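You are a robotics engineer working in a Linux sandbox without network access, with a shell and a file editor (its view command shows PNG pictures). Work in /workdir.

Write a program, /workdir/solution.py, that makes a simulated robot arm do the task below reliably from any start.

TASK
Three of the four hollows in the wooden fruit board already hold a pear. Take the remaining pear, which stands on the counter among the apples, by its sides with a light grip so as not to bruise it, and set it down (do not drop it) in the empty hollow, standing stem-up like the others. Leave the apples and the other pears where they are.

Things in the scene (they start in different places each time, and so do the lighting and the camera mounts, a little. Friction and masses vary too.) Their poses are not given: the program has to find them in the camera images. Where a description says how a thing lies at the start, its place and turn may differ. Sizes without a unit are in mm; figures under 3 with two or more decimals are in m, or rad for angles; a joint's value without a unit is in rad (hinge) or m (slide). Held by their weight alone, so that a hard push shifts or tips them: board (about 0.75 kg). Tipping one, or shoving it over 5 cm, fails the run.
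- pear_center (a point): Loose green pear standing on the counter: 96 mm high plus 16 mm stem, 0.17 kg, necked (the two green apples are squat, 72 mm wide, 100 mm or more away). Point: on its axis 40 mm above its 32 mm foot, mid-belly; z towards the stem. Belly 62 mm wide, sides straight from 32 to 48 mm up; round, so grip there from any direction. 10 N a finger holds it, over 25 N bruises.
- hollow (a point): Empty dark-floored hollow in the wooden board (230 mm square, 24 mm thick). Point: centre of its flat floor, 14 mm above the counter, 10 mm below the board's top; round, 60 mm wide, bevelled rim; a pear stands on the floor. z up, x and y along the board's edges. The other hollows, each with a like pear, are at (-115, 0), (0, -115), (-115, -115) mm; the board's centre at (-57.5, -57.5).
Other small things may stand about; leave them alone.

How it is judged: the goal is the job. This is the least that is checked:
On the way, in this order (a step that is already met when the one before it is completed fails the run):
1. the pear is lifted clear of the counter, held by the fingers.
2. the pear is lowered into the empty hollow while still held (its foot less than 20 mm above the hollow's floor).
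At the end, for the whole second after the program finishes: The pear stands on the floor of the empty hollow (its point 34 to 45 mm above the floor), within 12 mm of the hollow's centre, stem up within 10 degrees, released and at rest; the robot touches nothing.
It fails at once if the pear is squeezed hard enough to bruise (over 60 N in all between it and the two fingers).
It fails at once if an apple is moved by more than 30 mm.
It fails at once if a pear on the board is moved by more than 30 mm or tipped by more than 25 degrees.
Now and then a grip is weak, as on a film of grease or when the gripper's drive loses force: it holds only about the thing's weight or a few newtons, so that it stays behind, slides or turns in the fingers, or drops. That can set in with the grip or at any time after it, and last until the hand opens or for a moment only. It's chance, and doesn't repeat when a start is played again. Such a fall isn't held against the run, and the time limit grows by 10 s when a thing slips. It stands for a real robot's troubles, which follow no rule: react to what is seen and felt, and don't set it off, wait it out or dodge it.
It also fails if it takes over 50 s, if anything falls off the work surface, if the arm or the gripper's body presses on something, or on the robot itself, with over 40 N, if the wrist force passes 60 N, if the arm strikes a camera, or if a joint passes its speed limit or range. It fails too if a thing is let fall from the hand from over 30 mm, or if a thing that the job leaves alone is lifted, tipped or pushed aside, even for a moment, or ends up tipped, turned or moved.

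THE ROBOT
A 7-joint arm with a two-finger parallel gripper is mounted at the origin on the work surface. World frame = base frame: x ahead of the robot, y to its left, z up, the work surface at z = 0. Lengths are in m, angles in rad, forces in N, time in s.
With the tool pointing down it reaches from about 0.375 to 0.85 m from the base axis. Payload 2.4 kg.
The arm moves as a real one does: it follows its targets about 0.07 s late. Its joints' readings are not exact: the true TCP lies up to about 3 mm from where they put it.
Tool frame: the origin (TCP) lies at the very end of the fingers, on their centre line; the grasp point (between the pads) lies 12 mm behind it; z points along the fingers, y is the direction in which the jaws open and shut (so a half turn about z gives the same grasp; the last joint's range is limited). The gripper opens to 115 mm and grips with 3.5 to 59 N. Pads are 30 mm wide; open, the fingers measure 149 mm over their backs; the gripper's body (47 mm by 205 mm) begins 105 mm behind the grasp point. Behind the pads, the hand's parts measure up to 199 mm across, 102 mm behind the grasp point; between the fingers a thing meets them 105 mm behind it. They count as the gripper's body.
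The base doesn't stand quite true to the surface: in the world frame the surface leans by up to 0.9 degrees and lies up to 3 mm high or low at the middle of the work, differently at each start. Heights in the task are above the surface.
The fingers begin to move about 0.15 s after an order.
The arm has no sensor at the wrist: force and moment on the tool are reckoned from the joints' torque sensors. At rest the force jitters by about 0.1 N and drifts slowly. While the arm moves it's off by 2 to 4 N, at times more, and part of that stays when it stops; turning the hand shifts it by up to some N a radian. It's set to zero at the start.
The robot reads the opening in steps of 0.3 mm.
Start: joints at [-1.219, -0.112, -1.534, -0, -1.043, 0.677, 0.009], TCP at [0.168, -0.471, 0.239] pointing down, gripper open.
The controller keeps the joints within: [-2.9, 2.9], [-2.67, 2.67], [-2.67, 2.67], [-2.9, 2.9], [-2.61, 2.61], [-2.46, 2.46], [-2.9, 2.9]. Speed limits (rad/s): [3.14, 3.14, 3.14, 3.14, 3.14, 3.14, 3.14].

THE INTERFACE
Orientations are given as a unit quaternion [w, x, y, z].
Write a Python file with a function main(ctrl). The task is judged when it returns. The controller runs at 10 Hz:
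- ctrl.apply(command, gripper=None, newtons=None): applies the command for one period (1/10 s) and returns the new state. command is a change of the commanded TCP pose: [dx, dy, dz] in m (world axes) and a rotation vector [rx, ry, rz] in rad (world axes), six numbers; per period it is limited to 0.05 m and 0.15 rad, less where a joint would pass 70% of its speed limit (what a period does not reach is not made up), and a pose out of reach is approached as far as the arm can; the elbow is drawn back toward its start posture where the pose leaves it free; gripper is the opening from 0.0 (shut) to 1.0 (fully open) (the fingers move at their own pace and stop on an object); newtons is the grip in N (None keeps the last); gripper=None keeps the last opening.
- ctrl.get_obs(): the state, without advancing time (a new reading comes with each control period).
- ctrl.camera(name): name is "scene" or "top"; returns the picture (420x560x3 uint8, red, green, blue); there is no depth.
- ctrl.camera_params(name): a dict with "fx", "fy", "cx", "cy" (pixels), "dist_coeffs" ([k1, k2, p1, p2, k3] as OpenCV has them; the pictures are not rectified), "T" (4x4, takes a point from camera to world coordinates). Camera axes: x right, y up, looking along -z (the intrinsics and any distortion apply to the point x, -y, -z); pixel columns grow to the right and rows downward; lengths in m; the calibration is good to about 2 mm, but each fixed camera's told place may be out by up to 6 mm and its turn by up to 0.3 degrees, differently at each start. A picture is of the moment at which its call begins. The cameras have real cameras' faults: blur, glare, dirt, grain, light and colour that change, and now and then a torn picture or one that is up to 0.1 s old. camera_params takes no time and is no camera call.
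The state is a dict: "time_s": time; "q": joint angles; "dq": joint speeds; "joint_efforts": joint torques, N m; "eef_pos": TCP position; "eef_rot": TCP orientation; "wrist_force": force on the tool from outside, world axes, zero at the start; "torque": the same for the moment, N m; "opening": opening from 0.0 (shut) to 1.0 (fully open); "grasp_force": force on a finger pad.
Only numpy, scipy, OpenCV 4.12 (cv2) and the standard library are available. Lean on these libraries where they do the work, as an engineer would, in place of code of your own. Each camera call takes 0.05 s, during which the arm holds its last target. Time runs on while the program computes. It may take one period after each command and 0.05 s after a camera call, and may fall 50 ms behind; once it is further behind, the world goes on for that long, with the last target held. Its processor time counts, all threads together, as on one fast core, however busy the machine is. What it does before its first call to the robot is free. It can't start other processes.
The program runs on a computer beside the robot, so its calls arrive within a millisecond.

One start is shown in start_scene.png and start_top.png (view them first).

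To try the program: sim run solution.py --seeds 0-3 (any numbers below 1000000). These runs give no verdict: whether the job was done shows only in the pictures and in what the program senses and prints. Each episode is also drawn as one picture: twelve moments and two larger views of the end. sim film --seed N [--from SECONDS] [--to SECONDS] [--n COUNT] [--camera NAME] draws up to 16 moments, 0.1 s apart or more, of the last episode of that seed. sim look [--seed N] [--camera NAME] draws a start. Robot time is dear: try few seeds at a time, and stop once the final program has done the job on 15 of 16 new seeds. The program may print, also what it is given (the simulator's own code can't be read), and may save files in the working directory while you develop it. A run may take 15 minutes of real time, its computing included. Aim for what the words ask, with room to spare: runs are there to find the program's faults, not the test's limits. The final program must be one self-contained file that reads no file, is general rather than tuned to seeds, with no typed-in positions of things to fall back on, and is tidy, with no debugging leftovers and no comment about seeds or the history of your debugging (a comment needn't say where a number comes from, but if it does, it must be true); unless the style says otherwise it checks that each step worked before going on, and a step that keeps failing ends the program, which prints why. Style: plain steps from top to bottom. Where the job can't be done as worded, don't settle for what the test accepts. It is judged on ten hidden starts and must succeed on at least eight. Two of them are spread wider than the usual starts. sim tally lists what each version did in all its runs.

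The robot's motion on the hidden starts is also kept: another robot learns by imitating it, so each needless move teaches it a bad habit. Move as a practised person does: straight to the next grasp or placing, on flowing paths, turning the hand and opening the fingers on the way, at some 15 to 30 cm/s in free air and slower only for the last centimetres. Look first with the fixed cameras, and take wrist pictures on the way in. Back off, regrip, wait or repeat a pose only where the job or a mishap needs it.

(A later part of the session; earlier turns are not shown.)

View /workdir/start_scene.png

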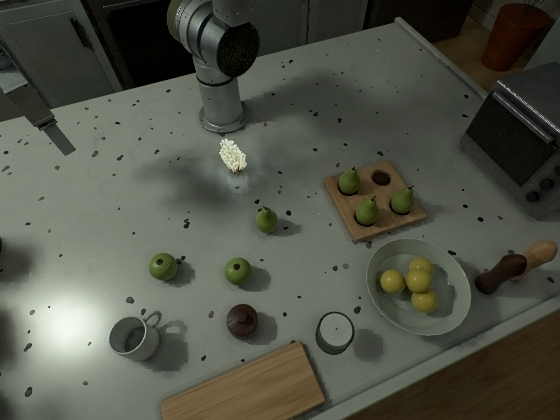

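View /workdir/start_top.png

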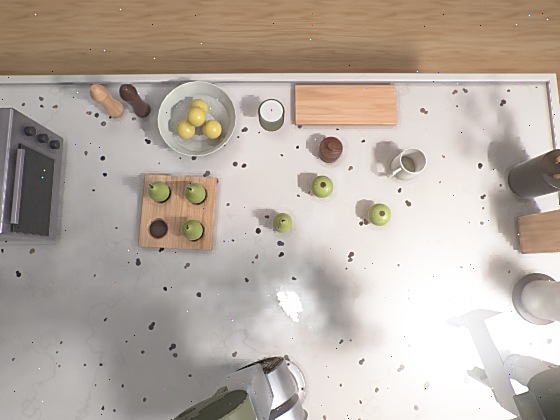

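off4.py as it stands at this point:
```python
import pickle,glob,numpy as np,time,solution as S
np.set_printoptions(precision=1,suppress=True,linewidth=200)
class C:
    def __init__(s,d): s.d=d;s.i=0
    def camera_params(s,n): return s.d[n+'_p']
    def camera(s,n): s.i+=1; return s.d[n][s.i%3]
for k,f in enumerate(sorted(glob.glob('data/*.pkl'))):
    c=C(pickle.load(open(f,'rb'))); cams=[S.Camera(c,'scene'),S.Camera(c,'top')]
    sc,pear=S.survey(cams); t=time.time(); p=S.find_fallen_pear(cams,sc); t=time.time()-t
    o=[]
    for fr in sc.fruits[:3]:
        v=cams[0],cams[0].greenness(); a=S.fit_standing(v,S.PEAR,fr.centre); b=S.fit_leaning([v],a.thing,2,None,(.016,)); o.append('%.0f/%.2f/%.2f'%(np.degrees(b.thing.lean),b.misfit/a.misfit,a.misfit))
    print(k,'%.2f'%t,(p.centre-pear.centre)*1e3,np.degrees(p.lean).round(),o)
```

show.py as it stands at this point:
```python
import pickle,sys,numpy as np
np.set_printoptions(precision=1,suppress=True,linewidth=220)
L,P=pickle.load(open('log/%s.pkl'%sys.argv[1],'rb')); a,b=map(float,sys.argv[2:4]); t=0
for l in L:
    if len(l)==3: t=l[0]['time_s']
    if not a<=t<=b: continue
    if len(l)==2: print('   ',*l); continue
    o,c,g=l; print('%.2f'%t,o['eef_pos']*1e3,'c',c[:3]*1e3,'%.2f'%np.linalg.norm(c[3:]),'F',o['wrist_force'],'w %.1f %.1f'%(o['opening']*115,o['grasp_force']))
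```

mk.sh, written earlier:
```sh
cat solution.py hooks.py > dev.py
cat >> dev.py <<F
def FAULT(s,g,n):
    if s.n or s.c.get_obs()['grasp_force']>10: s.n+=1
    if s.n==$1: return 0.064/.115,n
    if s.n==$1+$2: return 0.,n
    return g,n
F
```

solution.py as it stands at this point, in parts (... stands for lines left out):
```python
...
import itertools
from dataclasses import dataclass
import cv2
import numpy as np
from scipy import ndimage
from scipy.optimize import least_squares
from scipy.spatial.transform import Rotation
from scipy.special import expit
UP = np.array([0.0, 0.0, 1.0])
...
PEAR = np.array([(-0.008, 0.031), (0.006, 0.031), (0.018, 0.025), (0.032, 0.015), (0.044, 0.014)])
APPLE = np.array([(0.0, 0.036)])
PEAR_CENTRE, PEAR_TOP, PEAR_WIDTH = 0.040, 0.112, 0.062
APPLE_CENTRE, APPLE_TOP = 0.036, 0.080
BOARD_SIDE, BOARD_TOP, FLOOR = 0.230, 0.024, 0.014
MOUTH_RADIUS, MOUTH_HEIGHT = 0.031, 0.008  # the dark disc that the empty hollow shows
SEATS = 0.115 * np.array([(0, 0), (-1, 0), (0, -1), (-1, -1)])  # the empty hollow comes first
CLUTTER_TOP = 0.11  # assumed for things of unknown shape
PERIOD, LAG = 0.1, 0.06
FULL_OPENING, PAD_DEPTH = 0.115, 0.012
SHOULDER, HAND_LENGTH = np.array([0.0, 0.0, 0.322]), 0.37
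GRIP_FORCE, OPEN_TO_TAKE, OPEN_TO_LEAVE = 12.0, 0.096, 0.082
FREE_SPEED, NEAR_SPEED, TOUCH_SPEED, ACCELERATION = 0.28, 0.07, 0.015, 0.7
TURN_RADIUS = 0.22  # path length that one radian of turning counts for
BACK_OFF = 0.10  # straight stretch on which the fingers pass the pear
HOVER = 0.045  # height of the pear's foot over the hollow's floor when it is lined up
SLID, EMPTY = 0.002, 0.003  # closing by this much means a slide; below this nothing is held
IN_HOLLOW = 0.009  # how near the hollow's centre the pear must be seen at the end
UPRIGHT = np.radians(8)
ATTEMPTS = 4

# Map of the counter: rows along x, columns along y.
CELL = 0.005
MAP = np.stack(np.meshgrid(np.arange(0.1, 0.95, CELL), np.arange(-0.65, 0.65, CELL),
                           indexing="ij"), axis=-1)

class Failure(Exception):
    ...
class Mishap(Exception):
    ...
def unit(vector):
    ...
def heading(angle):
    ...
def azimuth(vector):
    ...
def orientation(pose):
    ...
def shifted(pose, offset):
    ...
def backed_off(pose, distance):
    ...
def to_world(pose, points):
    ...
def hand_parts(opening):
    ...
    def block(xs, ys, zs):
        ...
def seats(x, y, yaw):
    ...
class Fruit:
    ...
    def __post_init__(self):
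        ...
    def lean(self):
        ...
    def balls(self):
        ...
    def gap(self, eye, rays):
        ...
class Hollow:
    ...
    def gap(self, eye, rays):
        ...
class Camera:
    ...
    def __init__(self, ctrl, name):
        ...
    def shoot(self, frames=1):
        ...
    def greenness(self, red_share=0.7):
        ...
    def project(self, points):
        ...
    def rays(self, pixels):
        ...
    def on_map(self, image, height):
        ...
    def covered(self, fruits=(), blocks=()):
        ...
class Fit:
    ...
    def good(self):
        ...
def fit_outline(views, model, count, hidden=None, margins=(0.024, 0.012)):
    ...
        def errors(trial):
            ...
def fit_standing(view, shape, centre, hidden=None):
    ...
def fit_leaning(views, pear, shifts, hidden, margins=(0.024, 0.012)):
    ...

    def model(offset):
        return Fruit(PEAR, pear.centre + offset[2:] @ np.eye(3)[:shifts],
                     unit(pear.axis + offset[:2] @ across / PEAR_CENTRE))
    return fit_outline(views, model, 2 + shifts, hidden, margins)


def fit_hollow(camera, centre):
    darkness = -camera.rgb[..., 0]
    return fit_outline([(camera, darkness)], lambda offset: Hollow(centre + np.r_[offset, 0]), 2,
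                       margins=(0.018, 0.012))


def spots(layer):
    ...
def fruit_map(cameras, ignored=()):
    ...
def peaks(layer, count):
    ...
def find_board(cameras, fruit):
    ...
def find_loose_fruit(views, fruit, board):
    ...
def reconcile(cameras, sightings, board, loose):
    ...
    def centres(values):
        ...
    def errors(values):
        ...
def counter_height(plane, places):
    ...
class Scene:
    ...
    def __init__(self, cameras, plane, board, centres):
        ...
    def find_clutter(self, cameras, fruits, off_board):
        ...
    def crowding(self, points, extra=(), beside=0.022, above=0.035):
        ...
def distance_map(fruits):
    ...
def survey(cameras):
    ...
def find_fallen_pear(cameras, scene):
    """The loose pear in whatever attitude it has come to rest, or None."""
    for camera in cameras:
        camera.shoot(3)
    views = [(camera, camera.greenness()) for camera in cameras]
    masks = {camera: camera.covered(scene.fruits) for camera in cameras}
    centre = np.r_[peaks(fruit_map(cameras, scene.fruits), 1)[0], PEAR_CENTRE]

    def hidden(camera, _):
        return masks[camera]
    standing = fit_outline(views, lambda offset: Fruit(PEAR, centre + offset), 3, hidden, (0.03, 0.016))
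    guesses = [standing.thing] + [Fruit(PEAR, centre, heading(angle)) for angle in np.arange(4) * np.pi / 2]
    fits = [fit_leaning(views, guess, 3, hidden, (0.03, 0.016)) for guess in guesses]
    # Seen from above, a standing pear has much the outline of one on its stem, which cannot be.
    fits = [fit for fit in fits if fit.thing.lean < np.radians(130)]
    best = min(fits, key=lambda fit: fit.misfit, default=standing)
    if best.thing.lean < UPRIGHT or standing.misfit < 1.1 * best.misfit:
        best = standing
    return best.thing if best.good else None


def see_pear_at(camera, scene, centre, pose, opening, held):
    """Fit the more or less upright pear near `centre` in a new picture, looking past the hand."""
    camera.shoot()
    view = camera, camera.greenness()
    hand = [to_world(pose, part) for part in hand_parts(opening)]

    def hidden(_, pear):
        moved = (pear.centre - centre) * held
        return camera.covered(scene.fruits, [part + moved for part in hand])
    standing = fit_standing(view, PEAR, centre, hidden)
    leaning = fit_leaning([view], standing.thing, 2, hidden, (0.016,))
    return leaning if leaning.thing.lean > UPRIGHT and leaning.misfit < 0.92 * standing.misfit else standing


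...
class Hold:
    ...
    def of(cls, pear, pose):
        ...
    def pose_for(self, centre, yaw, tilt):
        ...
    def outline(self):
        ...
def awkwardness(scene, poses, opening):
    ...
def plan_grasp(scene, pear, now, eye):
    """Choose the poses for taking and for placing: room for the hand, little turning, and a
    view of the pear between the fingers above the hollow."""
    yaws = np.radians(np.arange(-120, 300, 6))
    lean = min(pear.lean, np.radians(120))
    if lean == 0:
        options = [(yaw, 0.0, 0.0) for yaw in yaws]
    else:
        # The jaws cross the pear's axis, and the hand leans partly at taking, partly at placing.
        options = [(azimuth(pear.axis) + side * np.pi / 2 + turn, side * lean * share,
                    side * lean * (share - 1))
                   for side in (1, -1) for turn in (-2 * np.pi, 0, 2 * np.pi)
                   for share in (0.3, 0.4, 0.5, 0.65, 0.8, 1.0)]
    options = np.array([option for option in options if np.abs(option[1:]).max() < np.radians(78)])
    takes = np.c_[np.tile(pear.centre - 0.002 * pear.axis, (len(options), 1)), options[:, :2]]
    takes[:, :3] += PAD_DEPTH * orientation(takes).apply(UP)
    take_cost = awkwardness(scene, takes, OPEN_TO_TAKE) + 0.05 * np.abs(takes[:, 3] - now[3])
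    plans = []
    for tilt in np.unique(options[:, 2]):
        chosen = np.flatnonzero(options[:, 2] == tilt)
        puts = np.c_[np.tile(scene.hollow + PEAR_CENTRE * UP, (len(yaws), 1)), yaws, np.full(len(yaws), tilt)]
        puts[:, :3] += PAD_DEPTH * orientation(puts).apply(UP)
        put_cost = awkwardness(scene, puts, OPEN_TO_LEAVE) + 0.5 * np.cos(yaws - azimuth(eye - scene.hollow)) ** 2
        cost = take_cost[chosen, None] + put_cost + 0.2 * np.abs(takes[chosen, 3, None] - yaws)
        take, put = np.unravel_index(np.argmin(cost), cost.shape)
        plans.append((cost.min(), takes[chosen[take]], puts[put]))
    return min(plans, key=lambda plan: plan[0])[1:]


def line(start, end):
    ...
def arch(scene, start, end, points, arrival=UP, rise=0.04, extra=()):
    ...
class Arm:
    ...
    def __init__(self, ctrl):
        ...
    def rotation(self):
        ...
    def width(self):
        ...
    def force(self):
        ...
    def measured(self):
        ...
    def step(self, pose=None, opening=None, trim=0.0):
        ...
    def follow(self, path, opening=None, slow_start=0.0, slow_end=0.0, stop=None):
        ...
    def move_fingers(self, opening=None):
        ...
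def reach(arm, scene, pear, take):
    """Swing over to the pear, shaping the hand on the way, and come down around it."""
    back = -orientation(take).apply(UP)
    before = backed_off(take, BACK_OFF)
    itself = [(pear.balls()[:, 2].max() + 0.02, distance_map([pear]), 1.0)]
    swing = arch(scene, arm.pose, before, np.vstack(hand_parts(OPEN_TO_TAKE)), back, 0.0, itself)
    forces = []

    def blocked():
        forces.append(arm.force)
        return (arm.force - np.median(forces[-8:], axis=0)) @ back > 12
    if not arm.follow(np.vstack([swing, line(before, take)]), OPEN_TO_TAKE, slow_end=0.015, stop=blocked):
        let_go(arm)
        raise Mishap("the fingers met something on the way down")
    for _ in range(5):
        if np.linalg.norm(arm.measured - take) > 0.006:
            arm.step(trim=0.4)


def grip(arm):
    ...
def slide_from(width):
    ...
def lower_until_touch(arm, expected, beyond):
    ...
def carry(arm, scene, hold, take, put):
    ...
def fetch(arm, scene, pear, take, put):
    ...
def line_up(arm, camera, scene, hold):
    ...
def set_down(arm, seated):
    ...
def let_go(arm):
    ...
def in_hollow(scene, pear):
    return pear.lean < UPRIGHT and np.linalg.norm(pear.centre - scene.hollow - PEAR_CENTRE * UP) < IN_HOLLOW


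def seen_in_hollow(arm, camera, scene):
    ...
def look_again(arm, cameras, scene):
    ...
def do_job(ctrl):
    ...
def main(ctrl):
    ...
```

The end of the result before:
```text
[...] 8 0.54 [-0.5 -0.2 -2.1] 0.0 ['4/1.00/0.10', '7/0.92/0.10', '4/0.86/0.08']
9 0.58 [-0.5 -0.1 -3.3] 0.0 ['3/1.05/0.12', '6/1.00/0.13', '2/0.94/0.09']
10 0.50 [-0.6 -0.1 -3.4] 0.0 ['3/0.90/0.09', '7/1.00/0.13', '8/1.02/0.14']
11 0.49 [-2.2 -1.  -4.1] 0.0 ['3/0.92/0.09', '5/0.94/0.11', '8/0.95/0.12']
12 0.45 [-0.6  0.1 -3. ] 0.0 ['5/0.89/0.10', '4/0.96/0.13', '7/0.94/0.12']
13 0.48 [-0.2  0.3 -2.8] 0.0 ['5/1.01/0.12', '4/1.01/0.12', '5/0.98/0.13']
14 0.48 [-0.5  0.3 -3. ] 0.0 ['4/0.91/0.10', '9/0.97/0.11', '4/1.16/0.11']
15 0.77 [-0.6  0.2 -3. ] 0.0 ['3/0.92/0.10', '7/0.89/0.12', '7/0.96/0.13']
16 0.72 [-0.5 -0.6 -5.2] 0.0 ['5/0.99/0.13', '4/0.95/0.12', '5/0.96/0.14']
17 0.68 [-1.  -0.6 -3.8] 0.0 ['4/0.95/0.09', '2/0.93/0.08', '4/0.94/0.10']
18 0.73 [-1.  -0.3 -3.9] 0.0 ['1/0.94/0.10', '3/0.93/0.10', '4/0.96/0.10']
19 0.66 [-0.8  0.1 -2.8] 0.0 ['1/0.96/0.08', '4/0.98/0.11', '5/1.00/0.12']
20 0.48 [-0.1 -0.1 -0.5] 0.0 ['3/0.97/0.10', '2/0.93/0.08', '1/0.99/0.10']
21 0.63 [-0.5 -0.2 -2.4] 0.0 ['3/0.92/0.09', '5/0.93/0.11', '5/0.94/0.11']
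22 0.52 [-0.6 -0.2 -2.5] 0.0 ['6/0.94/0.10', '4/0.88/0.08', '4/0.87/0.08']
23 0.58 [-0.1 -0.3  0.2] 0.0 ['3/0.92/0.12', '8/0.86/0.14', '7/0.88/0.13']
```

```bash
cd /workdir; python3 - <<'E'
s=open('solution.py').read()
def rep(a,b):
    global s
    assert a in s,a
    s=s.replace(a,b)
rep('''    best = min(fits, key=lambda fit: fit.misfit, default=standing)
    if best.thing.lean < UPRIGHT or standing.misfit < 1.1 * best.misfit:
        best = standing
''','''    best = likelier(standing, min(fits, key=lambda fit: fit.misfit, default=standing))
''')
rep('''    leaning = fit_leaning([view], standing.thing, 2, hidden, (0.016,))
    return leaning if leaning.thing.lean > UPRIGHT and leaning.misfit < 0.92 * standing.misfit else standing
''','''    return likelier(standing, fit_leaning([view], standing.thing, 2, hidden, (0.012,)))
''')
rep('''def fit_hollow(''','''def likelier(standing, leaning):
    """A lean is believed only when it is plain to see."""
    plain = leaning.thing.lean > np.radians(14) and leaning.misfit < 0.8 * standing.misfit
    return leaning if plain else standing


def fit_hollow(''')
rep("UPRIGHT = np.radians(8)\n","")
rep("pear.lean < UPRIGHT and","pear.lean == 0 and")
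open('solution.py','w').write(s)
E
OMP_NUM_THREADS=1 python3 off4.py | awk '{print $1,$(NF-3)}' | tr '\n' ' '; sh mk.sh 2 2; sim run dev.py --seeds 13 | grep -v -e printed; sh mk.sh 7 1; sim run dev.py --seeds 14,20,21 | grep -v -e printed
```

```text
0 0.0 1 0.0 2 0.0 3 0.0 4 0.0 5 0.0 6 0.0 7 0.0 8 0.0 9 0.0 10 0.0 11 0.0 12 0.0 13 0.0 14 0.0 15 0.0 16 0.0 17 0.0 18 0.0 19 0.0 20 0.0 21 0.0 22 0.0 23 0.0 seed 13: ran (20.12 s, 0.53 s of it while the program computed)
  peaks (forces smoothed over 0.04 s; joint_speed as a share of its limit): {'wrist_N': 19.98, 'joint_speed': 0.19}
    0.5 plan_grasp [710.3  -7.9  25.3] [48.  0.] [558.7 205.9  41.4] [48.  0.] axis [0. 0. 1.]
    4.6 grip None w 61.0 err [ 1.6 -1.9  0.6]
    The pear slid in the fingers.
    5.8 lower_until_touch False [-14.5  20.6  -1.1]
    5.8 carry False w 0.3
    Attempt 1: the pear stayed behind.
    10.4 find_fallen_pear [703.6  -5.3  36.6] [  0.   0. 100.]
    10.8 find_fallen_pear [703.6  -5.6  37.1] [  0.   0. 100.]
    10.8 plan_grasp [703.6  -5.6  23.1] [48.  0.] [558.7 205.9  41.4] [48.  0.] axis [0. 0. 1.]
    14.2 grip None w 60.7 err [ 1.4 -0.6  1.4]
    15.9 carry True w 60.7
    16.1 see_pear_at dev [2.3 1.4 0. ] swell -0.5 mis 0.11 con 0.31 lean 0
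    17.5 lower_until_touch True [-0.8  1.1 -0.1]
    18.8 see_pear_at dev [-0.7  1.5  0. ] swell -1.5 mis 0.09 con 0.23 lean 0
    Done: the pear stands in the hollow.
    log 22
seed 13 drawn, picture: /workdir/pics/film_47_13.png
1 run
seed 14: ran (31.67 s, 1.17 s of it while the program computed)
  peaks (forces smoothed over 0.04 s; joint_speed as a share of its limit): {'wrist_N': 31.96, 'joint_speed': 0.37}
    0.5 plan_grasp [557.9   6.   25.4] [42.  0.] [483.9 352.6  39. ] [42.  0.] axis [0. 0. 1.]
    4.3 grip None w 61.0 err [ 0.8 -1.4 -0.1]
    The pear slid in the fingers.
    Attempt 1: the pear fell from the fingers.
    8.3 find_fallen_pear [611.9 158.5  32.6] [ 72.8  60.9 -31.6]
    8.8 find_fallen_pear [612.  158.6  31.9] [ 71.3  61.1 -34.5]
    8.8 plan_grasp [605.6 153.1  22.5] [130.6  33.1] [494.  346.7  48.4] [ 60.  -77.1] axis [ 0.7  0.6 -0.3]
    Attempt 2: the fingers did not get a firm grip on the belly.
    17.3 find_fallen_pear [607.4 163.4  31.8] [ 74.4  58.7 -31.8]
    17.7 find_fallen_pear [607.4 163.3  31.9] [ 73.2  58.2 -35.3]
    17.7 plan_grasp [600.7 158.   22.5] [128.5  33.2] [494.  346.7  48.4] [ 60.  -77.5] axis [ 0.7  0.6 -0.4]
    Attempt 3: the fingers did not get a firm grip on the belly.
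    26.0 find_fallen_pear [605.8 165.9  31.3] [ 74.3  57.6 -34.1]
    26.5 find_fallen_pear [605.4 165.6  31.1] [ 75.4  57.  -32.7]
    26.5 plan_grasp [598.7 160.6  21.7] [127.1  32.7] [494.  346.8  48.2] [ 60.  -76.3] axis [ 0.8  0.6 -0.3]
    Attempt 4: the fingers met something on the way down.
    Stopped: no success in 4 attempts.
    log 25
seed 20: ran (19.84 s, 0.54 s of it while the program computed)
  peaks (forces smoothed over 0.04 s; joint_speed as a share of its limit): {'wrist_N': 6.19, 'joint_speed': 0.66}
    0.5 plan_grasp [ 565.2 -224.6   28.5] [6. 0.] [524.6 306.4  37.1] [30.  0.] axis [0. 0. 1.]
    3.7 grip None w 60.7 err [ 0.4 -0.9  0.4]
    The pear slid in the fingers.
    Attempt 1: the pear fell from the fingers.
    7.6 find_fallen_pear [ 641.9 -124.5   35.5] [ 83.6  44.5 -32.3]
    8.1 find_fallen_pear [ 642.  -124.5   35.5] [ 83.4  44.7 -32.5]
    8.1 plan_grasp [ 634.6 -128.4   26.1] [118.2  32.7] [530.4 296.3  46.3] [ 30.  -76.3] axis [ 0.8  0.4 -0.3]
    12.0 grip None w 60.4 err [-0.9 -1.5  2.6]
    15.5 carry True w 60.4
    15.7 see_pear_at dev [-3.1 -1.3  0. ] swell -2.4 mis 0.11 con 0.24 lean 0
    17.2 lower_until_touch True [ 0.  -0.6 -1.8]
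    18.5 see_pear_at dev [0.8 1.9 0. ] swell -0.2 mis 0.10 con 0.22 lean 0
    Done: the pear stands in the hollow.
    log 23
seed 21: ran (18.98 s, 0.48 s of it while the program computed)
  peaks (forces smoothed over 0.04 s; joint_speed as a share of its limit): {'wrist_N': 13.68, 'joint_speed': 0.5}
    0.5 plan_grasp [ 475.2 -224.3   27.7] [42.  0.] [553.3 115.1  42.1] [42.  0.] axis [0. 0. 1.]
    3.5 grip None w 60.7 err [ 0.4 -1.2 -0.1]
    The pear slid in the fingers.
    Attempt 1: the pear fell from the fingers.
    7.4 find_fallen_pear [540.2 -27.   34.9] [ 80.   49.6 -33.7]
    7.9 find_fallen_pear [540.1 -27.   35.1] [ 80.1  49.7 -33.3]
    7.9 plan_grasp [531.5 -32.4  27.1] [121.8  43.8] [546.8 123.9  49.2] [216.  -65.7] axis [ 0.8  0.5 -0.3]
    11.7 grip None w 60.7 err [-0.6 -2.7  4.6]
    14.5 carry True w 60.7
    14.6 see_pear_at dev [4.7 6.  0. ] swell -0.6 mis 0.14 con 0.17 lean 0
    16.3 lower_until_touch True [ 0.5 -0.1 -0.9]
    17.7 see_pear_at dev [ 2.1 -1.6  0. ] swell -2.0 mis 0.11 con 0.19 lean 0
    Done: the pear stands in the hollow.
    log 24
seed 14 drawn, picture: /workdir/pics/film_50_14.png
seed 20 drawn, picture: /workdir/pics/film_50_20.png
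seed 21 drawn, picture: /workdir/pics/film_50_21.png
3 run
```

```bash
cd /workdir; sim film --seed 14 --from 8.3 --to 13 --n 4 --camera top; python3 show.py 25 11.3 13; python3 - <<'E'
import pickle,numpy as np,cv2,solution as S
class C:
    def __init__(s,d): s.d=d;s.i=0
    def camera_params(s,n): return s.d[n+'_p']
    def camera(s,n): s.i+=1; return s.d[n][s.i%3]
c=C(pickle.load(open('data/014.pkl','rb'))); cams=[S.Camera(c,'scene'),S.Camera(c,'top')]
sc,_=S.survey(cams)
p=np.array([.6056,.1531,.0225,np.radians(130.6),np.radians(33.1)])
for f in S.hand_parts(.096)[:2]:
    w=S.to_world(p,f)[::4]; ce=((w[:,:2]-S.MAP[0,0])/S.CELL).round().astype(int); print(np.c_[w,sc.layers[0][1][ce[:,0],ce[:,1]]].round(3))
E
```

View /workdir/pics/film_50_14.png

```text
picture: /workdir/pics/part_1_14.png
11.32 [646.  191.2 106.6] c [ -2.6   0.2 -13.8] 0.02 F [ 1.8  3.2 -3.7] w 96.0 0.0
11.42 [643.2 187.7  94.9] c [ -8.7  -8.4 -17. ] 0.00 F [ 3.3  3.4 -1.1] w 96.0 0.0
11.52 [634.8 177.8  80.3] c [-10.9  -9.7 -21.3] 0.00 F [-0.1  1.6  0.9] w 96.0 0.0
11.62 [624.4 168.6  62.4] c [ -8.6  -7.3 -17.2] 0.00 F [ 1.6  1.  -0.4] w 96.0 0.0
11.72 [615.9 161.4  46.5] c [ -5.6  -4.7 -11.8] 0.00 F [ 0.6 -0.  -1.3] w 96.0 0.0
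11.82 [611.  157.5  36.2] c [-3.  -2.5 -6.7] 0.00 F [ 0.7  0.1 -1.4] w 96.0 0.0
11.92 [608.5 155.   31.1] c [-2.7 -2.3 -5.9] 0.00 F [ 0.3  1.3 -1.6] w 96.0 0.0
12.02 [607.3 152.9  29. ] c [-1.4 -1.1 -3.3] 0.00 F [1.5 4.6 3.4] w 96.0 2.6
12.12 [607.1 152.5  29. ] c [-0.2  0.2 -0.9] 0.00 F [1.7 5.5 3.5] w 96.0 2.3
12.22 [606.8 152.2  28.9] c [-0.5  0.2 -2.4] 0.00 F [1.1 5.4 3.8] w 96.0 2.6
12.32 [606.8 152.1  28.9] c [-0.3  0.3 -2. ] 0.00 F [1.1 5.5 5.6] w 96.0 3.4
12.42 [606.4 152.   28.5] c [-0.4  0.3 -2.1] 0.00 F [ 3.5  5.7 14.9] w 96.0 7.8
12.52 [605.6 151.5  28.2] c [-0.2  0.4 -1.9] 0.00 F [ 5.7  7.3 23.8] w 96.0 12.3
12.62 [605.4 151.5  28. ] c [ 0.1  0.5 -1.8] 0.00 F [ 7.2  7.  28.9] w 96.0 15.0
12.72 [604.4 152.2  27.8] c [0. 0. 0.] 0.00 F [ 2.8 11.9 29.7] w 93.4 15.1
12.82 [601.5 153.1  27.7] c [0. 0. 0.] 0.00 F [-1.8 12.6 30.1] w 82.8 15.0
12.92 [601.1 151.4  27.9] c [0. 0. 0.] 0.00 F [-2.3 10.4 29.6] w 70.6 15.0
[[ 0.584  0.198  0.014  0.009]
 [ 0.573  0.211  0.014 -0.005]
 [ 0.565  0.181  0.031  0.012]
 [ 0.554  0.194  0.031 -0.006]]
[[0.646 0.125 0.014 0.105]
 [0.657 0.112 0.014 0.123]
 [0.627 0.108 0.031 0.104]
 [0.638 0.096 0.031 0.125]]
```

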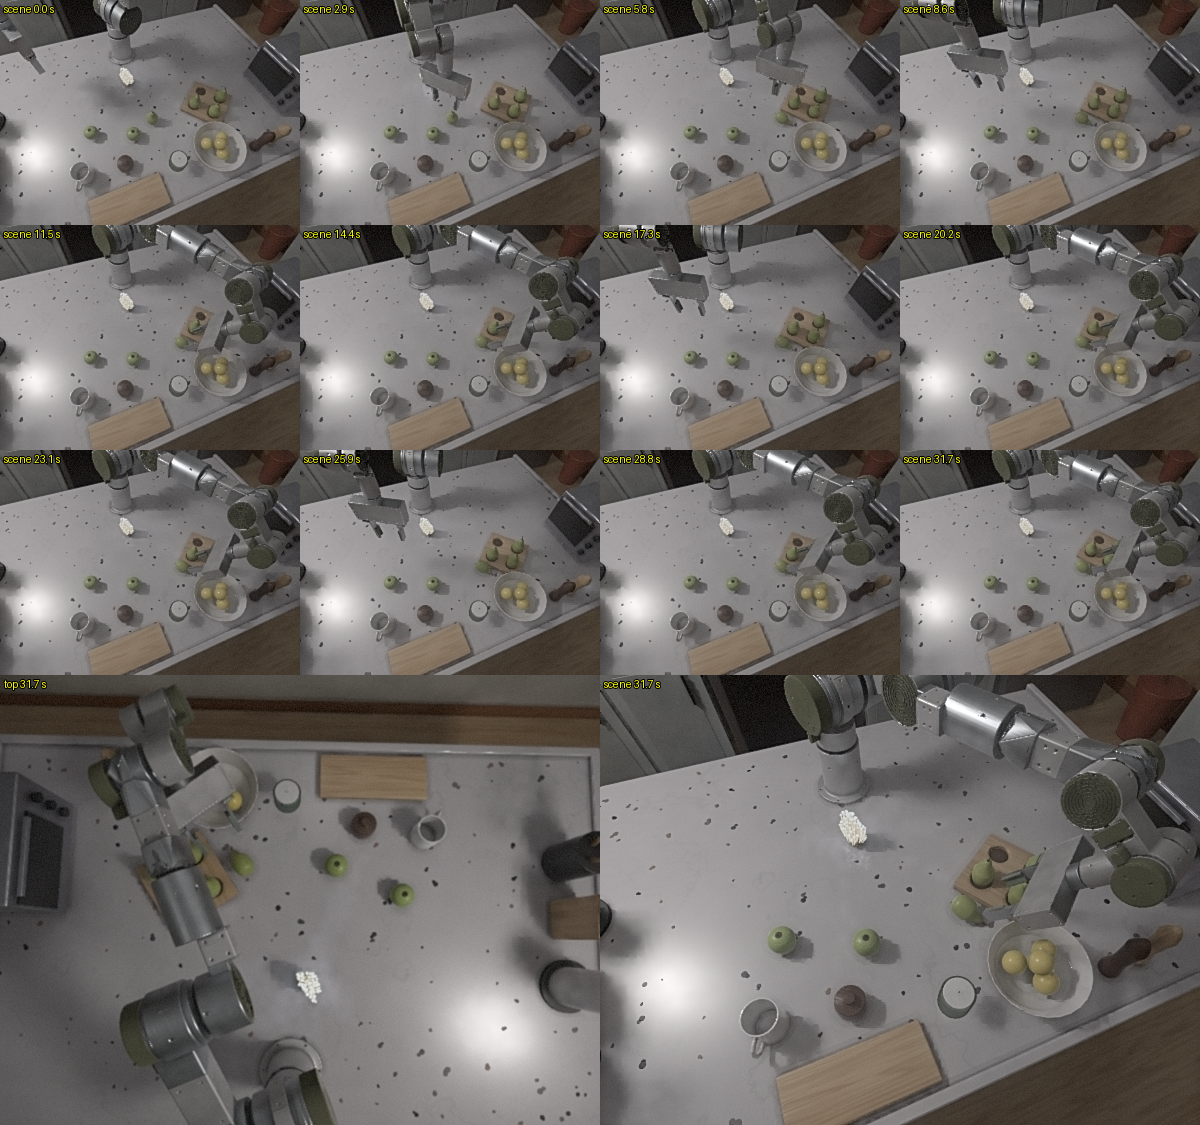

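```bash
cd /workdir; python3 - <<'E'
s=open('solution.py').read()
def rep(a,b):
    global s
    assert a in s,a
    s=s.replace(a,b)
def between(a,b,new):
    global s
    i=s.index(a); j=s.index(b,i); s=s[:i]+new+s[j:]
between("    if lean == 0:\n","    plans = []",'''    if lean == 0:
        options = [(yaw, 0.0, 0.0, 0.0) for yaw in yaws]
    else:
        # The jaws cross the pear's axis, and the hand leans partly at taking, partly at placing.
        # Beside the board the fingers may have to grip a little higher.
        options = [(azimuth(pear.axis) + side * np.pi / 2 + turn, side * lean * share,
                    side * lean * (share - 1), higher)
                   for side in (1, -1) for turn in (-2 * np.pi, 0, 2 * np.pi)
                   for share in (0.3, 0.4, 0.5, 0.65, 0.8, 1.0) for higher in (0.0, 0.008, 0.016)]
    options = np.array([option for option in options if np.abs(option[1:3]).max() < np.radians(78)])
    takes = np.c_[pear.centre - 0.002 * pear.axis + options[:, 3:] * UP, options[:, :2]]
    takes[:, :3] += PAD_DEPTH * orientation(takes).apply(UP)
    take_cost = (awkwardness(scene, takes, OPEN_TO_TAKE) + 0.05 * np.abs(takes[:, 3] - now[3])
                 + (options[:, 3] / 0.014) ** 2)
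''')
rep('''        if np.linalg.norm(arm.measured - take) > 0.006:
''','''        if np.linalg.norm(arm.measured - take) > 0.006 and arm.state["grasp_force"] < 1:
''')
open('solution.py','w').write(s)
E
sh mk.sh 7 1; sim run dev.py --seeds 14 | grep -v -e printed; sh mk.sh 19 1; sim run dev.py --seeds 9,17,22 | grep -v -e printed
```

```text
seed 14: ran (31.17 s, 1.48 s of it while the program computed)
  peaks (forces smoothed over 0.04 s; joint_speed as a share of its limit): {'wrist_N': 53.46, 'joint_speed': 0.32}
    0.5 plan_grasp [557.9   6.   25.4] [42.  0.] [483.9 352.6  39. ] [42.  0.] axis [0. 0. 1.]
    4.3 grip None w 61.0 err [ 0.8 -1.4 -0.1]
    The pear slid in the fingers.
    Attempt 1: the pear fell from the fingers.
    8.3 find_fallen_pear [712.3 128.1  36.3] [22.4 97.4 -3.7]
    8.8 find_fallen_pear [712.6 129.5  31.1] [22.8 97.3  3.2]
    9.3 find_fallen_pear [712.9 129.1  31.4] [21.3 97.4  8.1]
    9.3 plan_grasp [711.3 122.1  28.4] [167.6  25.6] [490. 361.  45.] [144.  -59.7] axis [0.2 1.  0.1]
    Attempt 2: the fingers met something on the way down.
    17.0 find_fallen_pear [712.7 129.3  31.9] [20.6 97.2 11. ]
    17.5 find_fallen_pear [712.5 129.   32.1] [22.  97.3  7.2]
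    17.5 plan_grasp [710.9 122.   29.2] [167.3  25.8] [490. 361.  45.] [144.  -60.1] axis [0.2 1.  0.1]
    Attempt 3: the fingers met something on the way down.
    25.2 find_fallen_pear [712.4 128.8  32.6] [21.  97.4  8.5]
    25.7 find_fallen_pear [712.6 129.1  31.8] [22.4 97.2  7.4]
    25.7 plan_grasp [711.  122.1  28.9] [167.   25.7] [490. 361.  45.] [144. -60.] axis [0.2 1.  0.1]
    Attempt 4: the fingers met something on the way down.
    Stopped: no success in 4 attempts.
    log 26
seed 14 drawn, picture: /workdir/pics/film_51_14.png
1 run
seed 9: ran (33.57 s, 1.02 s of it while the program computed)
  peaks (forces smoothed over 0.04 s; joint_speed as a share of its limit): {'wrist_N': 10.05, 'joint_speed': 0.58}
    0.5 plan_grasp [ 629.1 -149.9   26.2] [48.  0.] [421.5 318.5  41.3] [48.  0.] axis [0. 0. 1.]
    4.1 grip None w 61.0 err [ 0.9 -1.8  0.5]
    The pear slid in the fingers.
    Attempt 1: the pear fell from the fingers.
    9.7 find_fallen_pear [664.1 296.4  36.5] [ 73.5 -22.9  63.8]
    10.2 find_fallen_pear [664.3 296.2  37. ] [ 72.6 -23.5  64.6]
    10.2 plan_grasp [659.9 297.6  32.1] [72.1 14.9] [427.4 315.1  43.5] [ 60.  -34.8] axis [ 0.7 -0.2  0.6]
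    14.1 grip None w 62.0 err [-0.2 -0.1  2.6]
    16.4 carry True w 62.0
    16.5 see_pear_at dev [11.7 -0.4  0. ] swell -0.5 mis 0.12 con 0.20 lean 46
    18.8 lower_until_touch True [  1.   -1.4 -10.5]
    20.1 see_pear_at dev [11.8 -4.6  0. ] swell -1.3 mis 0.11 con 0.19 lean 31
    20.2 see_pear_at dev [11.9 -4.7  0. ] swell -1.3 mis 0.12 con 0.19 lean 31
    23.4 find_fallen_pear [429.8 316.7  50.3] [ 93.2 -15.8  32.5]
    24.0 find_fallen_pear [429.7 316.9  50.1] [ 92.9 -15.4  33.7]
    Attempt 2: the pear does not stand in the hollow.
    24.0 plan_grasp [422.3 318.2  46.9] [80.6 28.1] [428.5 314.5  44.5] [ 60.  -42.2] axis [ 0.9 -0.2  0.3]
    27.7 grip None w 61.0 err [-0.4  0.2  2.2]
    29.5 carry True w 61.0
    29.6 see_pear_at dev [5.6 0.2 0. ] swell -0.9 mis 0.12 con 0.23 lean 0
    30.9 lower_until_touch True [ 0.9 -0.4  0.5]
    32.3 see_pear_at dev [0.9 0.6 0. ] swell -1.4 mis 0.12 con 0.21 lean 0
    Done: the pear stands in the hollow.
    log 29
seed 17: ran (21.1 s, 0.6 s of it while the program computed)
  peaks (forces smoothed over 0.04 s; joint_speed as a share of its limit): {'wrist_N': 6.34, 'joint_speed': 0.37}
    0.6 plan_grasp [ 437.4 -309.4   23.6] [48.  0.] [632.   92.9  41.7] [48.  0.] axis [0. 0. 1.]
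    3.4 grip None w 61.0 err [ 0.2 -0.8 -0.2]
    The pear slid in the fingers.
    Attempt 1: the pear fell from the fingers.
    8.9 find_fallen_pear [614.3 266.6  36.9] [-62.7 -77.6   6.8]
    9.4 find_fallen_pear [614.2 266.6  36.8] [-62.9 -77.4   6.6]
    9.4 plan_grasp [618.8 272.2  25.9] [140.9 -25.9] [626.8 101.9  47.7] [30.  60.4] axis [-0.6 -0.8  0.1]
    13.4 grip None w 60.4 err [4.  1.  2.2]
    16.6 carry True w 60.4
    16.8 see_pear_at dev [-6.5  7.1  0. ] swell -2.6 mis 0.09 con 0.22 lean 0
    18.4 lower_until_touch True [-0.6  1.  -4.7]
    19.8 see_pear_at dev [2.7 0.6 0. ] swell -1.8 mis 0.10 con 0.20 lean 0
    Done: the pear stands in the hollow.
    log 28
seed 22: ran (22.17 s, 0.67 s of it while the program computed)
  peaks (forces smoothed over 0.04 s; joint_speed as a share of its limit): {'wrist_N': 11.48, 'joint_speed': 0.3}
    0.5 plan_grasp [ 447.1 -179.4   26.1] [36.  0.] [555.1 399.1  40. ] [36.  0.] axis [0. 0. 1.]
    3.5 grip None w 60.7 err [ 0.5 -1.  -0.6]
    The pear slid in the fingers.
    Attempt 1: the pear fell from the fingers.
    9.2 find_fallen_pear [133.1 221.   38.3] [-5.3 99.2 11.7]
    9.6 find_fallen_pear [132.3 222.   34.2] [-6.2 99.3 10.2]
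    10.1 find_fallen_pear [132.1 222.4  33.6] [-5.8 99.2 10.8]
    10.1 plan_grasp [132.9 209.4  28.7] [183.3  67.1] [552.8 401.6  40.5] [222.  -16.8] axis [-0.1  1.   0.1]
    14.7 grip None w 60.7 err [ 2.2 -2.5  4.6]
    17.8 carry True w 60.7
    17.9 see_pear_at dev [0.2 1.9 0. ] swell -0.7 mis 0.12 con 0.31 lean 0
    19.5 lower_until_touch True [ 0.5 -0.3 -3.3]
    20.9 see_pear_at dev [ 2.5 -0.9  0. ] swell -0.9 mis 0.10 con 0.20 lean 0
    Done: the pear stands in the hollow.
    log 27
seed 9 drawn, picture: /workdir/pics/film_54_9.png
seed 17 drawn, picture: /workdir/pics/film_54_17.png
seed 22 drawn, picture: /workdir/pics/film_54_22.png
3 run
```

View /workdir/pics/film_51_14.png

```bash
cd /workdir; python3 show.py 26 11.2 12.8; cat solution.py hooks.py > dev.py; sim run dev.py --seeds 100-111 | grep -v -e printed -e drawn -e plan_grasp -e 'carry True'
```

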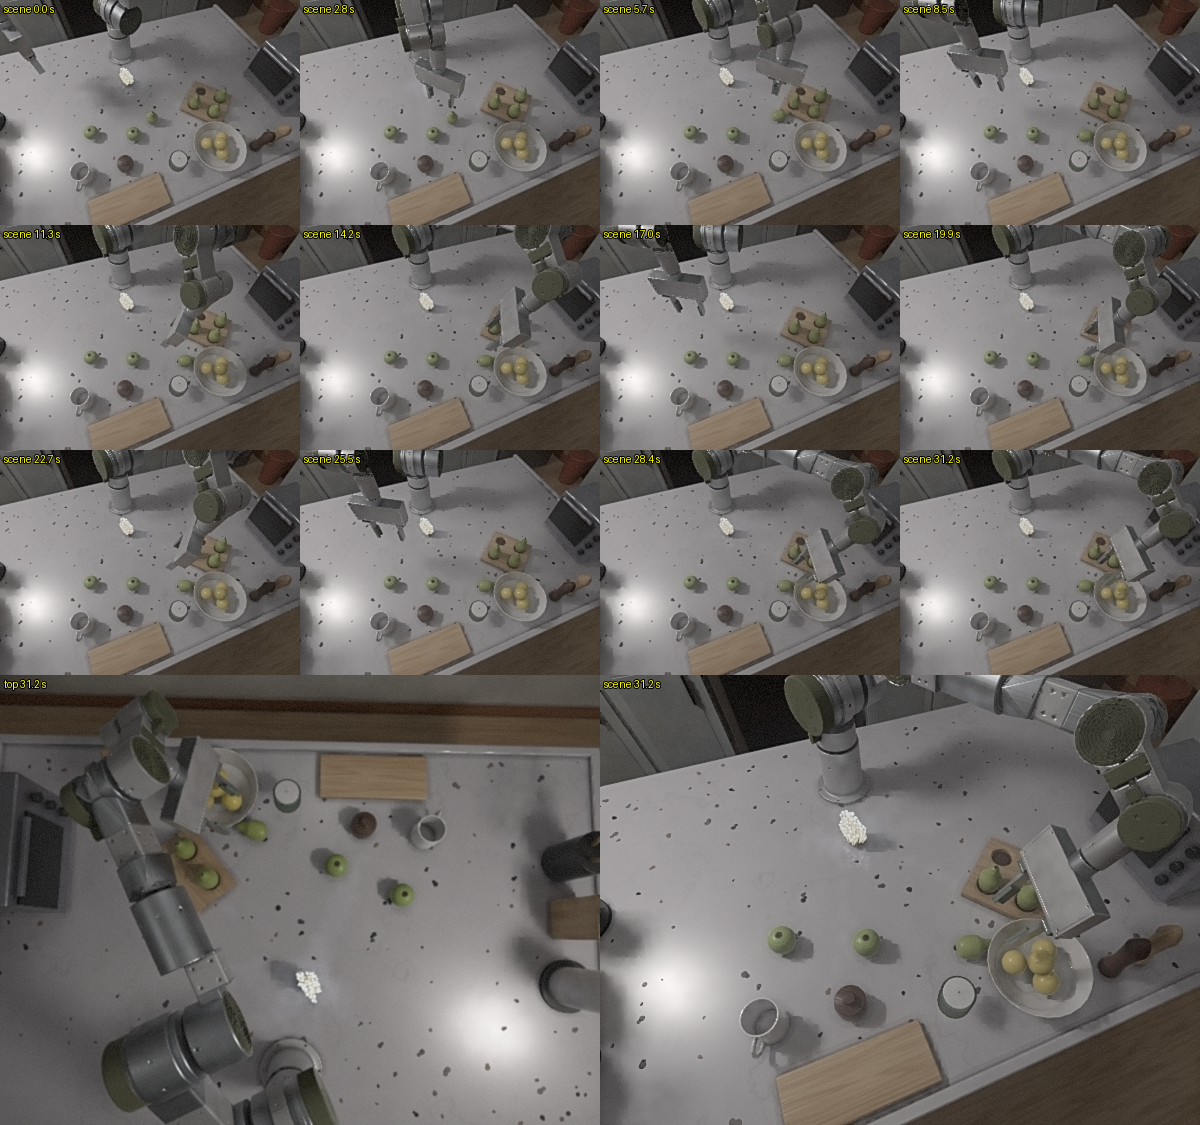

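```text
11.20 [605.9  34.4 183.5] c [13.3 16.5 -3. ] 0.08 F [-0.1  0.2 -0.8] w 96.0 0.0
11.30 [619.1  50.9 180. ] c [13.4 16.4 -3.2] 0.08 F [-0.4 -1.2 -1. ] w 96.0 0.0
11.40 [632.3  67.3 176.2] c [13.4 16.3 -3.5] 0.08 F [ 0.7  0.7 -0.6] w 96.0 0.0
11.50 [645.5  83.6 172.1] c [13.4 16.2 -4. ] 0.08 F [-0.6  1.2  0.5] w 96.0 0.0
11.60 [658.7  99.7 167.5] c [13.3 16.  -4.5] 0.08 F [ 1.1  0.9 -0.6] w 96.0 0.0
11.70 [671.8 115.5 162.2] c [13.3 15.7 -5.2] 0.08 F [ 1.7  1.  -0.7] w 96.0 0.0
11.80 [685.  131.1 156.1] c [13.2 15.2 -6.5] 0.08 F [ 0.  -0.  -0.5] w 96.0 0.0
11.90 [698.  146.  148.5] c [12.9 14.1 -8.4] 0.08 F [-0.1  0.7 -0.8] w 96.0 0.0
12.00 [709.6 159.6 138.3] c [  9.9   9.5 -10.2] 0.06 F [ 0.7  0.8 -0.4] w 96.0 0.0
12.10 [715.8 167.1 126. ] c [  4.5   0.8 -13.8] 0.03 F [ 0.4  4.  -1.6] w 96.0 0.0
12.20 [720.2 164.3 115. ] c [ -1.3  -9.3 -18.8] 0.00 F [-0.   2.   0.4] w 96.0 0.0
12.30 [719.1 154.7  95.1] c [ -2.6 -11.7 -24.3] 0.00 F [0.6 1.2 0.5] w 96.0 0.0
12.40 [717.  143.8  73.6] c [ -2.2  -9.6 -20. ] 0.00 F [-13.8  38.   84. ] w 93.4 43.0
12.50 [719.2 143.7  72.3] c [-0.3 -0.4 -0.7] 0.00 F [-5.4 16.  29.9] w 95.0 16.6
12.60 [719.6 143.6  72.1] c [0. 0. 0.] 0.00 F [-9.2 22.4 45.2] w 94.1 24.4
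12.70 [720.  143.6  72.1] c [0. 0. 0.] 0.00 F [-7.5 18.5 40.5] w 93.4 20.9
12.80 [720.1 143.5  72.2] c [0.3 1.5 3.1] 0.00 F [-8.  19.4 37.9] w 93.4 19.7
seed 100: ran (9.72 s, 0.33 s of it while the program computed)
  peaks (forces smoothed over 0.04 s; joint_speed as a share of its limit): {'wrist_N': 12.31, 'joint_speed': 0.2}
    4.0 grip None w 61.0 err [ 0.6 -0.3 -1. ]
    5.9 see_pear_at dev [ 0.7 -0.4  0. ] swell 1.9 mis 0.14 con 0.27 lean 0
    7.1 lower_until_touch True [-0.3  0.5  1.5]
    8.4 see_pear_at dev [ 0.1 -0.1  0. ] swell 1.5 mis 0.14 con 0.22 lean 0
    Done: the pear stands in the hollow.
    log 30
seed 101: ran (10.6 s, 0.4 s of it while the program computed)
  peaks (forces smoothed over 0.04 s; joint_speed as a share of its limit): {'wrist_N': 5.32, 'joint_speed': 0.18}
    3.6 grip None w 61.3 err [ 0.3 -1.1 -0.4]
    7.0 see_pear_at dev [0.6 0.4 0. ] swell -0.2 mis 0.09 con 0.23 lean 0
    8.0 lower_until_touch True [0.1 1.4 3.1]
    9.3 see_pear_at dev [ 0.5 -0.4  0. ] swell 0.9 mis 0.14 con 0.20 lean 0
    Done: the pear stands in the hollow.
    log 32
seed 102: ran (10.37 s, 0.37 s of it while the program computed)
  peaks (forces smoothed over 0.04 s; joint_speed as a share of its limit): {'wrist_N': 10.1, 'joint_speed': 0.19}
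    4.5 grip None w 61.0 err [ 2.  -1.9  1.1]
    6.5 see_pear_at dev [1.5 1.4 0. ] swell 2.3 mis 0.11 con 0.55 lean 0
    7.7 lower_until_touch True [-0.   0.1  1.6]
    9.1 see_pear_at dev [0.4 0.7 0. ] swell -1.5 mis 0.08 con 0.25 lean 0
    Done: the pear stands in the hollow.
    log 31
seed 103: ran (11.26 s, 0.36 s of it while the program computed)
  peaks (forces smoothed over 0.04 s; joint_speed as a share of its limit): {'wrist_N': 20.34, 'joint_speed': 0.19}
    4.3 grip None w 61.3 err [ 1.5 -1.6  0.8]
    7.3 see_pear_at dev [ 1.6 -1.5  0. ] swell -1.1 mis 0.11 con 0.20 lean 0
    8.6 lower_until_touch True [-0.8  1.   1.4]
    10.0 see_pear_at dev [-1.3  2.   0. ] swell -1.2 mis 0.10 con 0.19 lean 0
    Done: the pear stands in the hollow.
    log 33
seed 104: ran (10.01 s, 0.41 s of it while the program computed)
  peaks (forces smoothed over 0.04 s; joint_speed as a share of its limit): {'wrist_N': 17.51, 'joint_speed': 0.19}
    4.0 grip None w 61.0 err [ 0.7 -1.  -0.2]
    6.2 see_pear_at dev [-0.9  0.3  0. ] swell 2.0 mis 0.12 con 0.45 lean 0
    7.4 lower_until_touch True [-0.2  1.3  2.3]
    8.7 see_pear_at dev [0.7 2.5 0. ] swell -1.0 mis 0.09 con 0.25 lean 0
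    Done: the pear stands in the hollow.
    log 34
seed 105: ran (10.47 s, 0.28 s of it while the program computed)
  peaks (forces smoothed over 0.04 s; joint_speed as a share of its limit): {'wrist_N': 7.66, 'joint_speed': 0.2}
    4.0 grip None w 61.0 err [ 0.7 -1.1 -0.3]
    6.5 see_pear_at dev [1.7 3.3 0. ] swell 1.2 mis 0.12 con 0.27 lean 0
    7.8 lower_until_touch True [ 0.4 -0.6 -0. ]
    9.2 see_pear_at dev [ 2.2 -0.4  0. ] swell -0.2 mis 0.14 con 0.25 lean 0
    Done: the pear stands in the hollow.
    log 36
seed 106: ran (10.31 s, 0.31 s of it while the program computed)
  peaks (forces smoothed over 0.04 s; joint_speed as a share of its limit): {'wrist_N': 8.79, 'joint_speed': 0.18}
    3.0 grip None w 60.7 err [-0.4 -0.7 -0.5]
    6.6 see_pear_at dev [-2.4 -0.7  0. ] swell -0.9 mis 0.10 con 0.27 lean 0
    7.7 lower_until_touch True [0.1 1.2 2.7]
    9.0 see_pear_at dev [1.3 0.1 0. ] swell -0.6 mis 0.10 con 0.24 lean 0
    Done: the pear stands in the hollow.
    log 35
seed 107: ran (10.54 s, 0.24 s of it while the program computed)
  peaks (forces smoothed over 0.04 s; joint_speed as a share of its limit): {'wrist_N': 10.76, 'joint_speed': 0.2}
    4.1 grip None w 61.0 err [ 1.  -1.3 -0.1]
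    6.7 see_pear_at dev [ 0.7 -0.1  0. ] swell -0.2 mis 0.11 con 0.26 lean 0
    7.9 lower_until_touch True [-0.8  0.9  1. ]
    9.2 see_pear_at dev [-1.2  1.   0. ] swell -0.7 mis 0.10 con 0.22 lean 0
    Done: the pear stands in the hollow.
    log 37
seed 108: ran (9.82 s, 0.32 s of it while the program computed)
  peaks (forces smoothed over 0.04 s; joint_speed as a share of its limit): {'wrist_N': 7.74, 'joint_speed': 0.2}
    4.3 grip None w 61.0 err [ 0.9 -1.1 -0.7]
    6.1 see_pear_at dev [-1.7 -1.5  0. ] swell -0.8 mis 0.10 con 0.23 lean 0
    7.2 lower_until_touch True [-0.1  0.3  2.1]
    8.5 see_pear_at dev [ 0.6 -1.   0. ] swell 0.5 mis 0.12 con 0.20 lean 0
    Done: the pear stands in the hollow.
    log 38
seed 109: ran (11.02 s, 0.23 s of it while the program computed)
  peaks (forces smoothed over 0.04 s; joint_speed as a share of its limit): {'wrist_N': 21.02, 'joint_speed': 0.18}
    3.8 grip None w 60.4 err [ 0.5 -1.1  0. ]
    6.8 see_pear_at dev [-0.2 -1.5  0. ] swell -0.5 mis 0.09 con 0.28 lean 0
    8.4 lower_until_touch True [ 0.6  0.1 -1.4]
    9.7 see_pear_at dev [-0.3  0.3  0. ] swell -1.3 mis 0.10 con 0.24 lean 0
    Done: the pear stands in the hollow.
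    log 40
seed 110: ran (10.45 s, 0.25 s of it while the program computed)
  peaks (forces smoothed over 0.04 s; joint_speed as a share of its limit): {'wrist_N': 9.93, 'joint_speed': 0.21}
    4.2 grip None w 60.7 err [ 1.5 -0.8 -0.3]
    6.8 see_pear_at dev [-2.  -1.4  0. ] swell 0.4 mis 0.12 con 0.24 lean 0
    7.8 lower_until_touch True [0.2 1.2 4.7]
    9.2 see_pear_at dev [-1.5  4.5  0. ] swell 0.1 mis 0.14 con 0.24 lean 0
    Done: the pear stands in the hollow.
    log 39
seed 111: ran (10.5 s, 0.1 s of it while the program computed)
  peaks (forces smoothed over 0.04 s; joint_speed as a share of its limit): {'wrist_N': 7.39, 'joint_speed': 0.18}
    3.3 grip None w 61.0 err [-0.1 -1.  -0.4]
    7.2 see_pear_at dev [-1.1 -3.2  0. ] swell 0.3 mis 0.10 con 0.29 lean 0
    7.8 lower_until_touch True [0.3 1.8 4.2]
    9.2 see_pear_at dev [-1.   4.4  0. ] swell -0.2 mis 0.10 con 0.25 lean 0
    Done: the pear stands in the hollow.
    log 41
12 run
```

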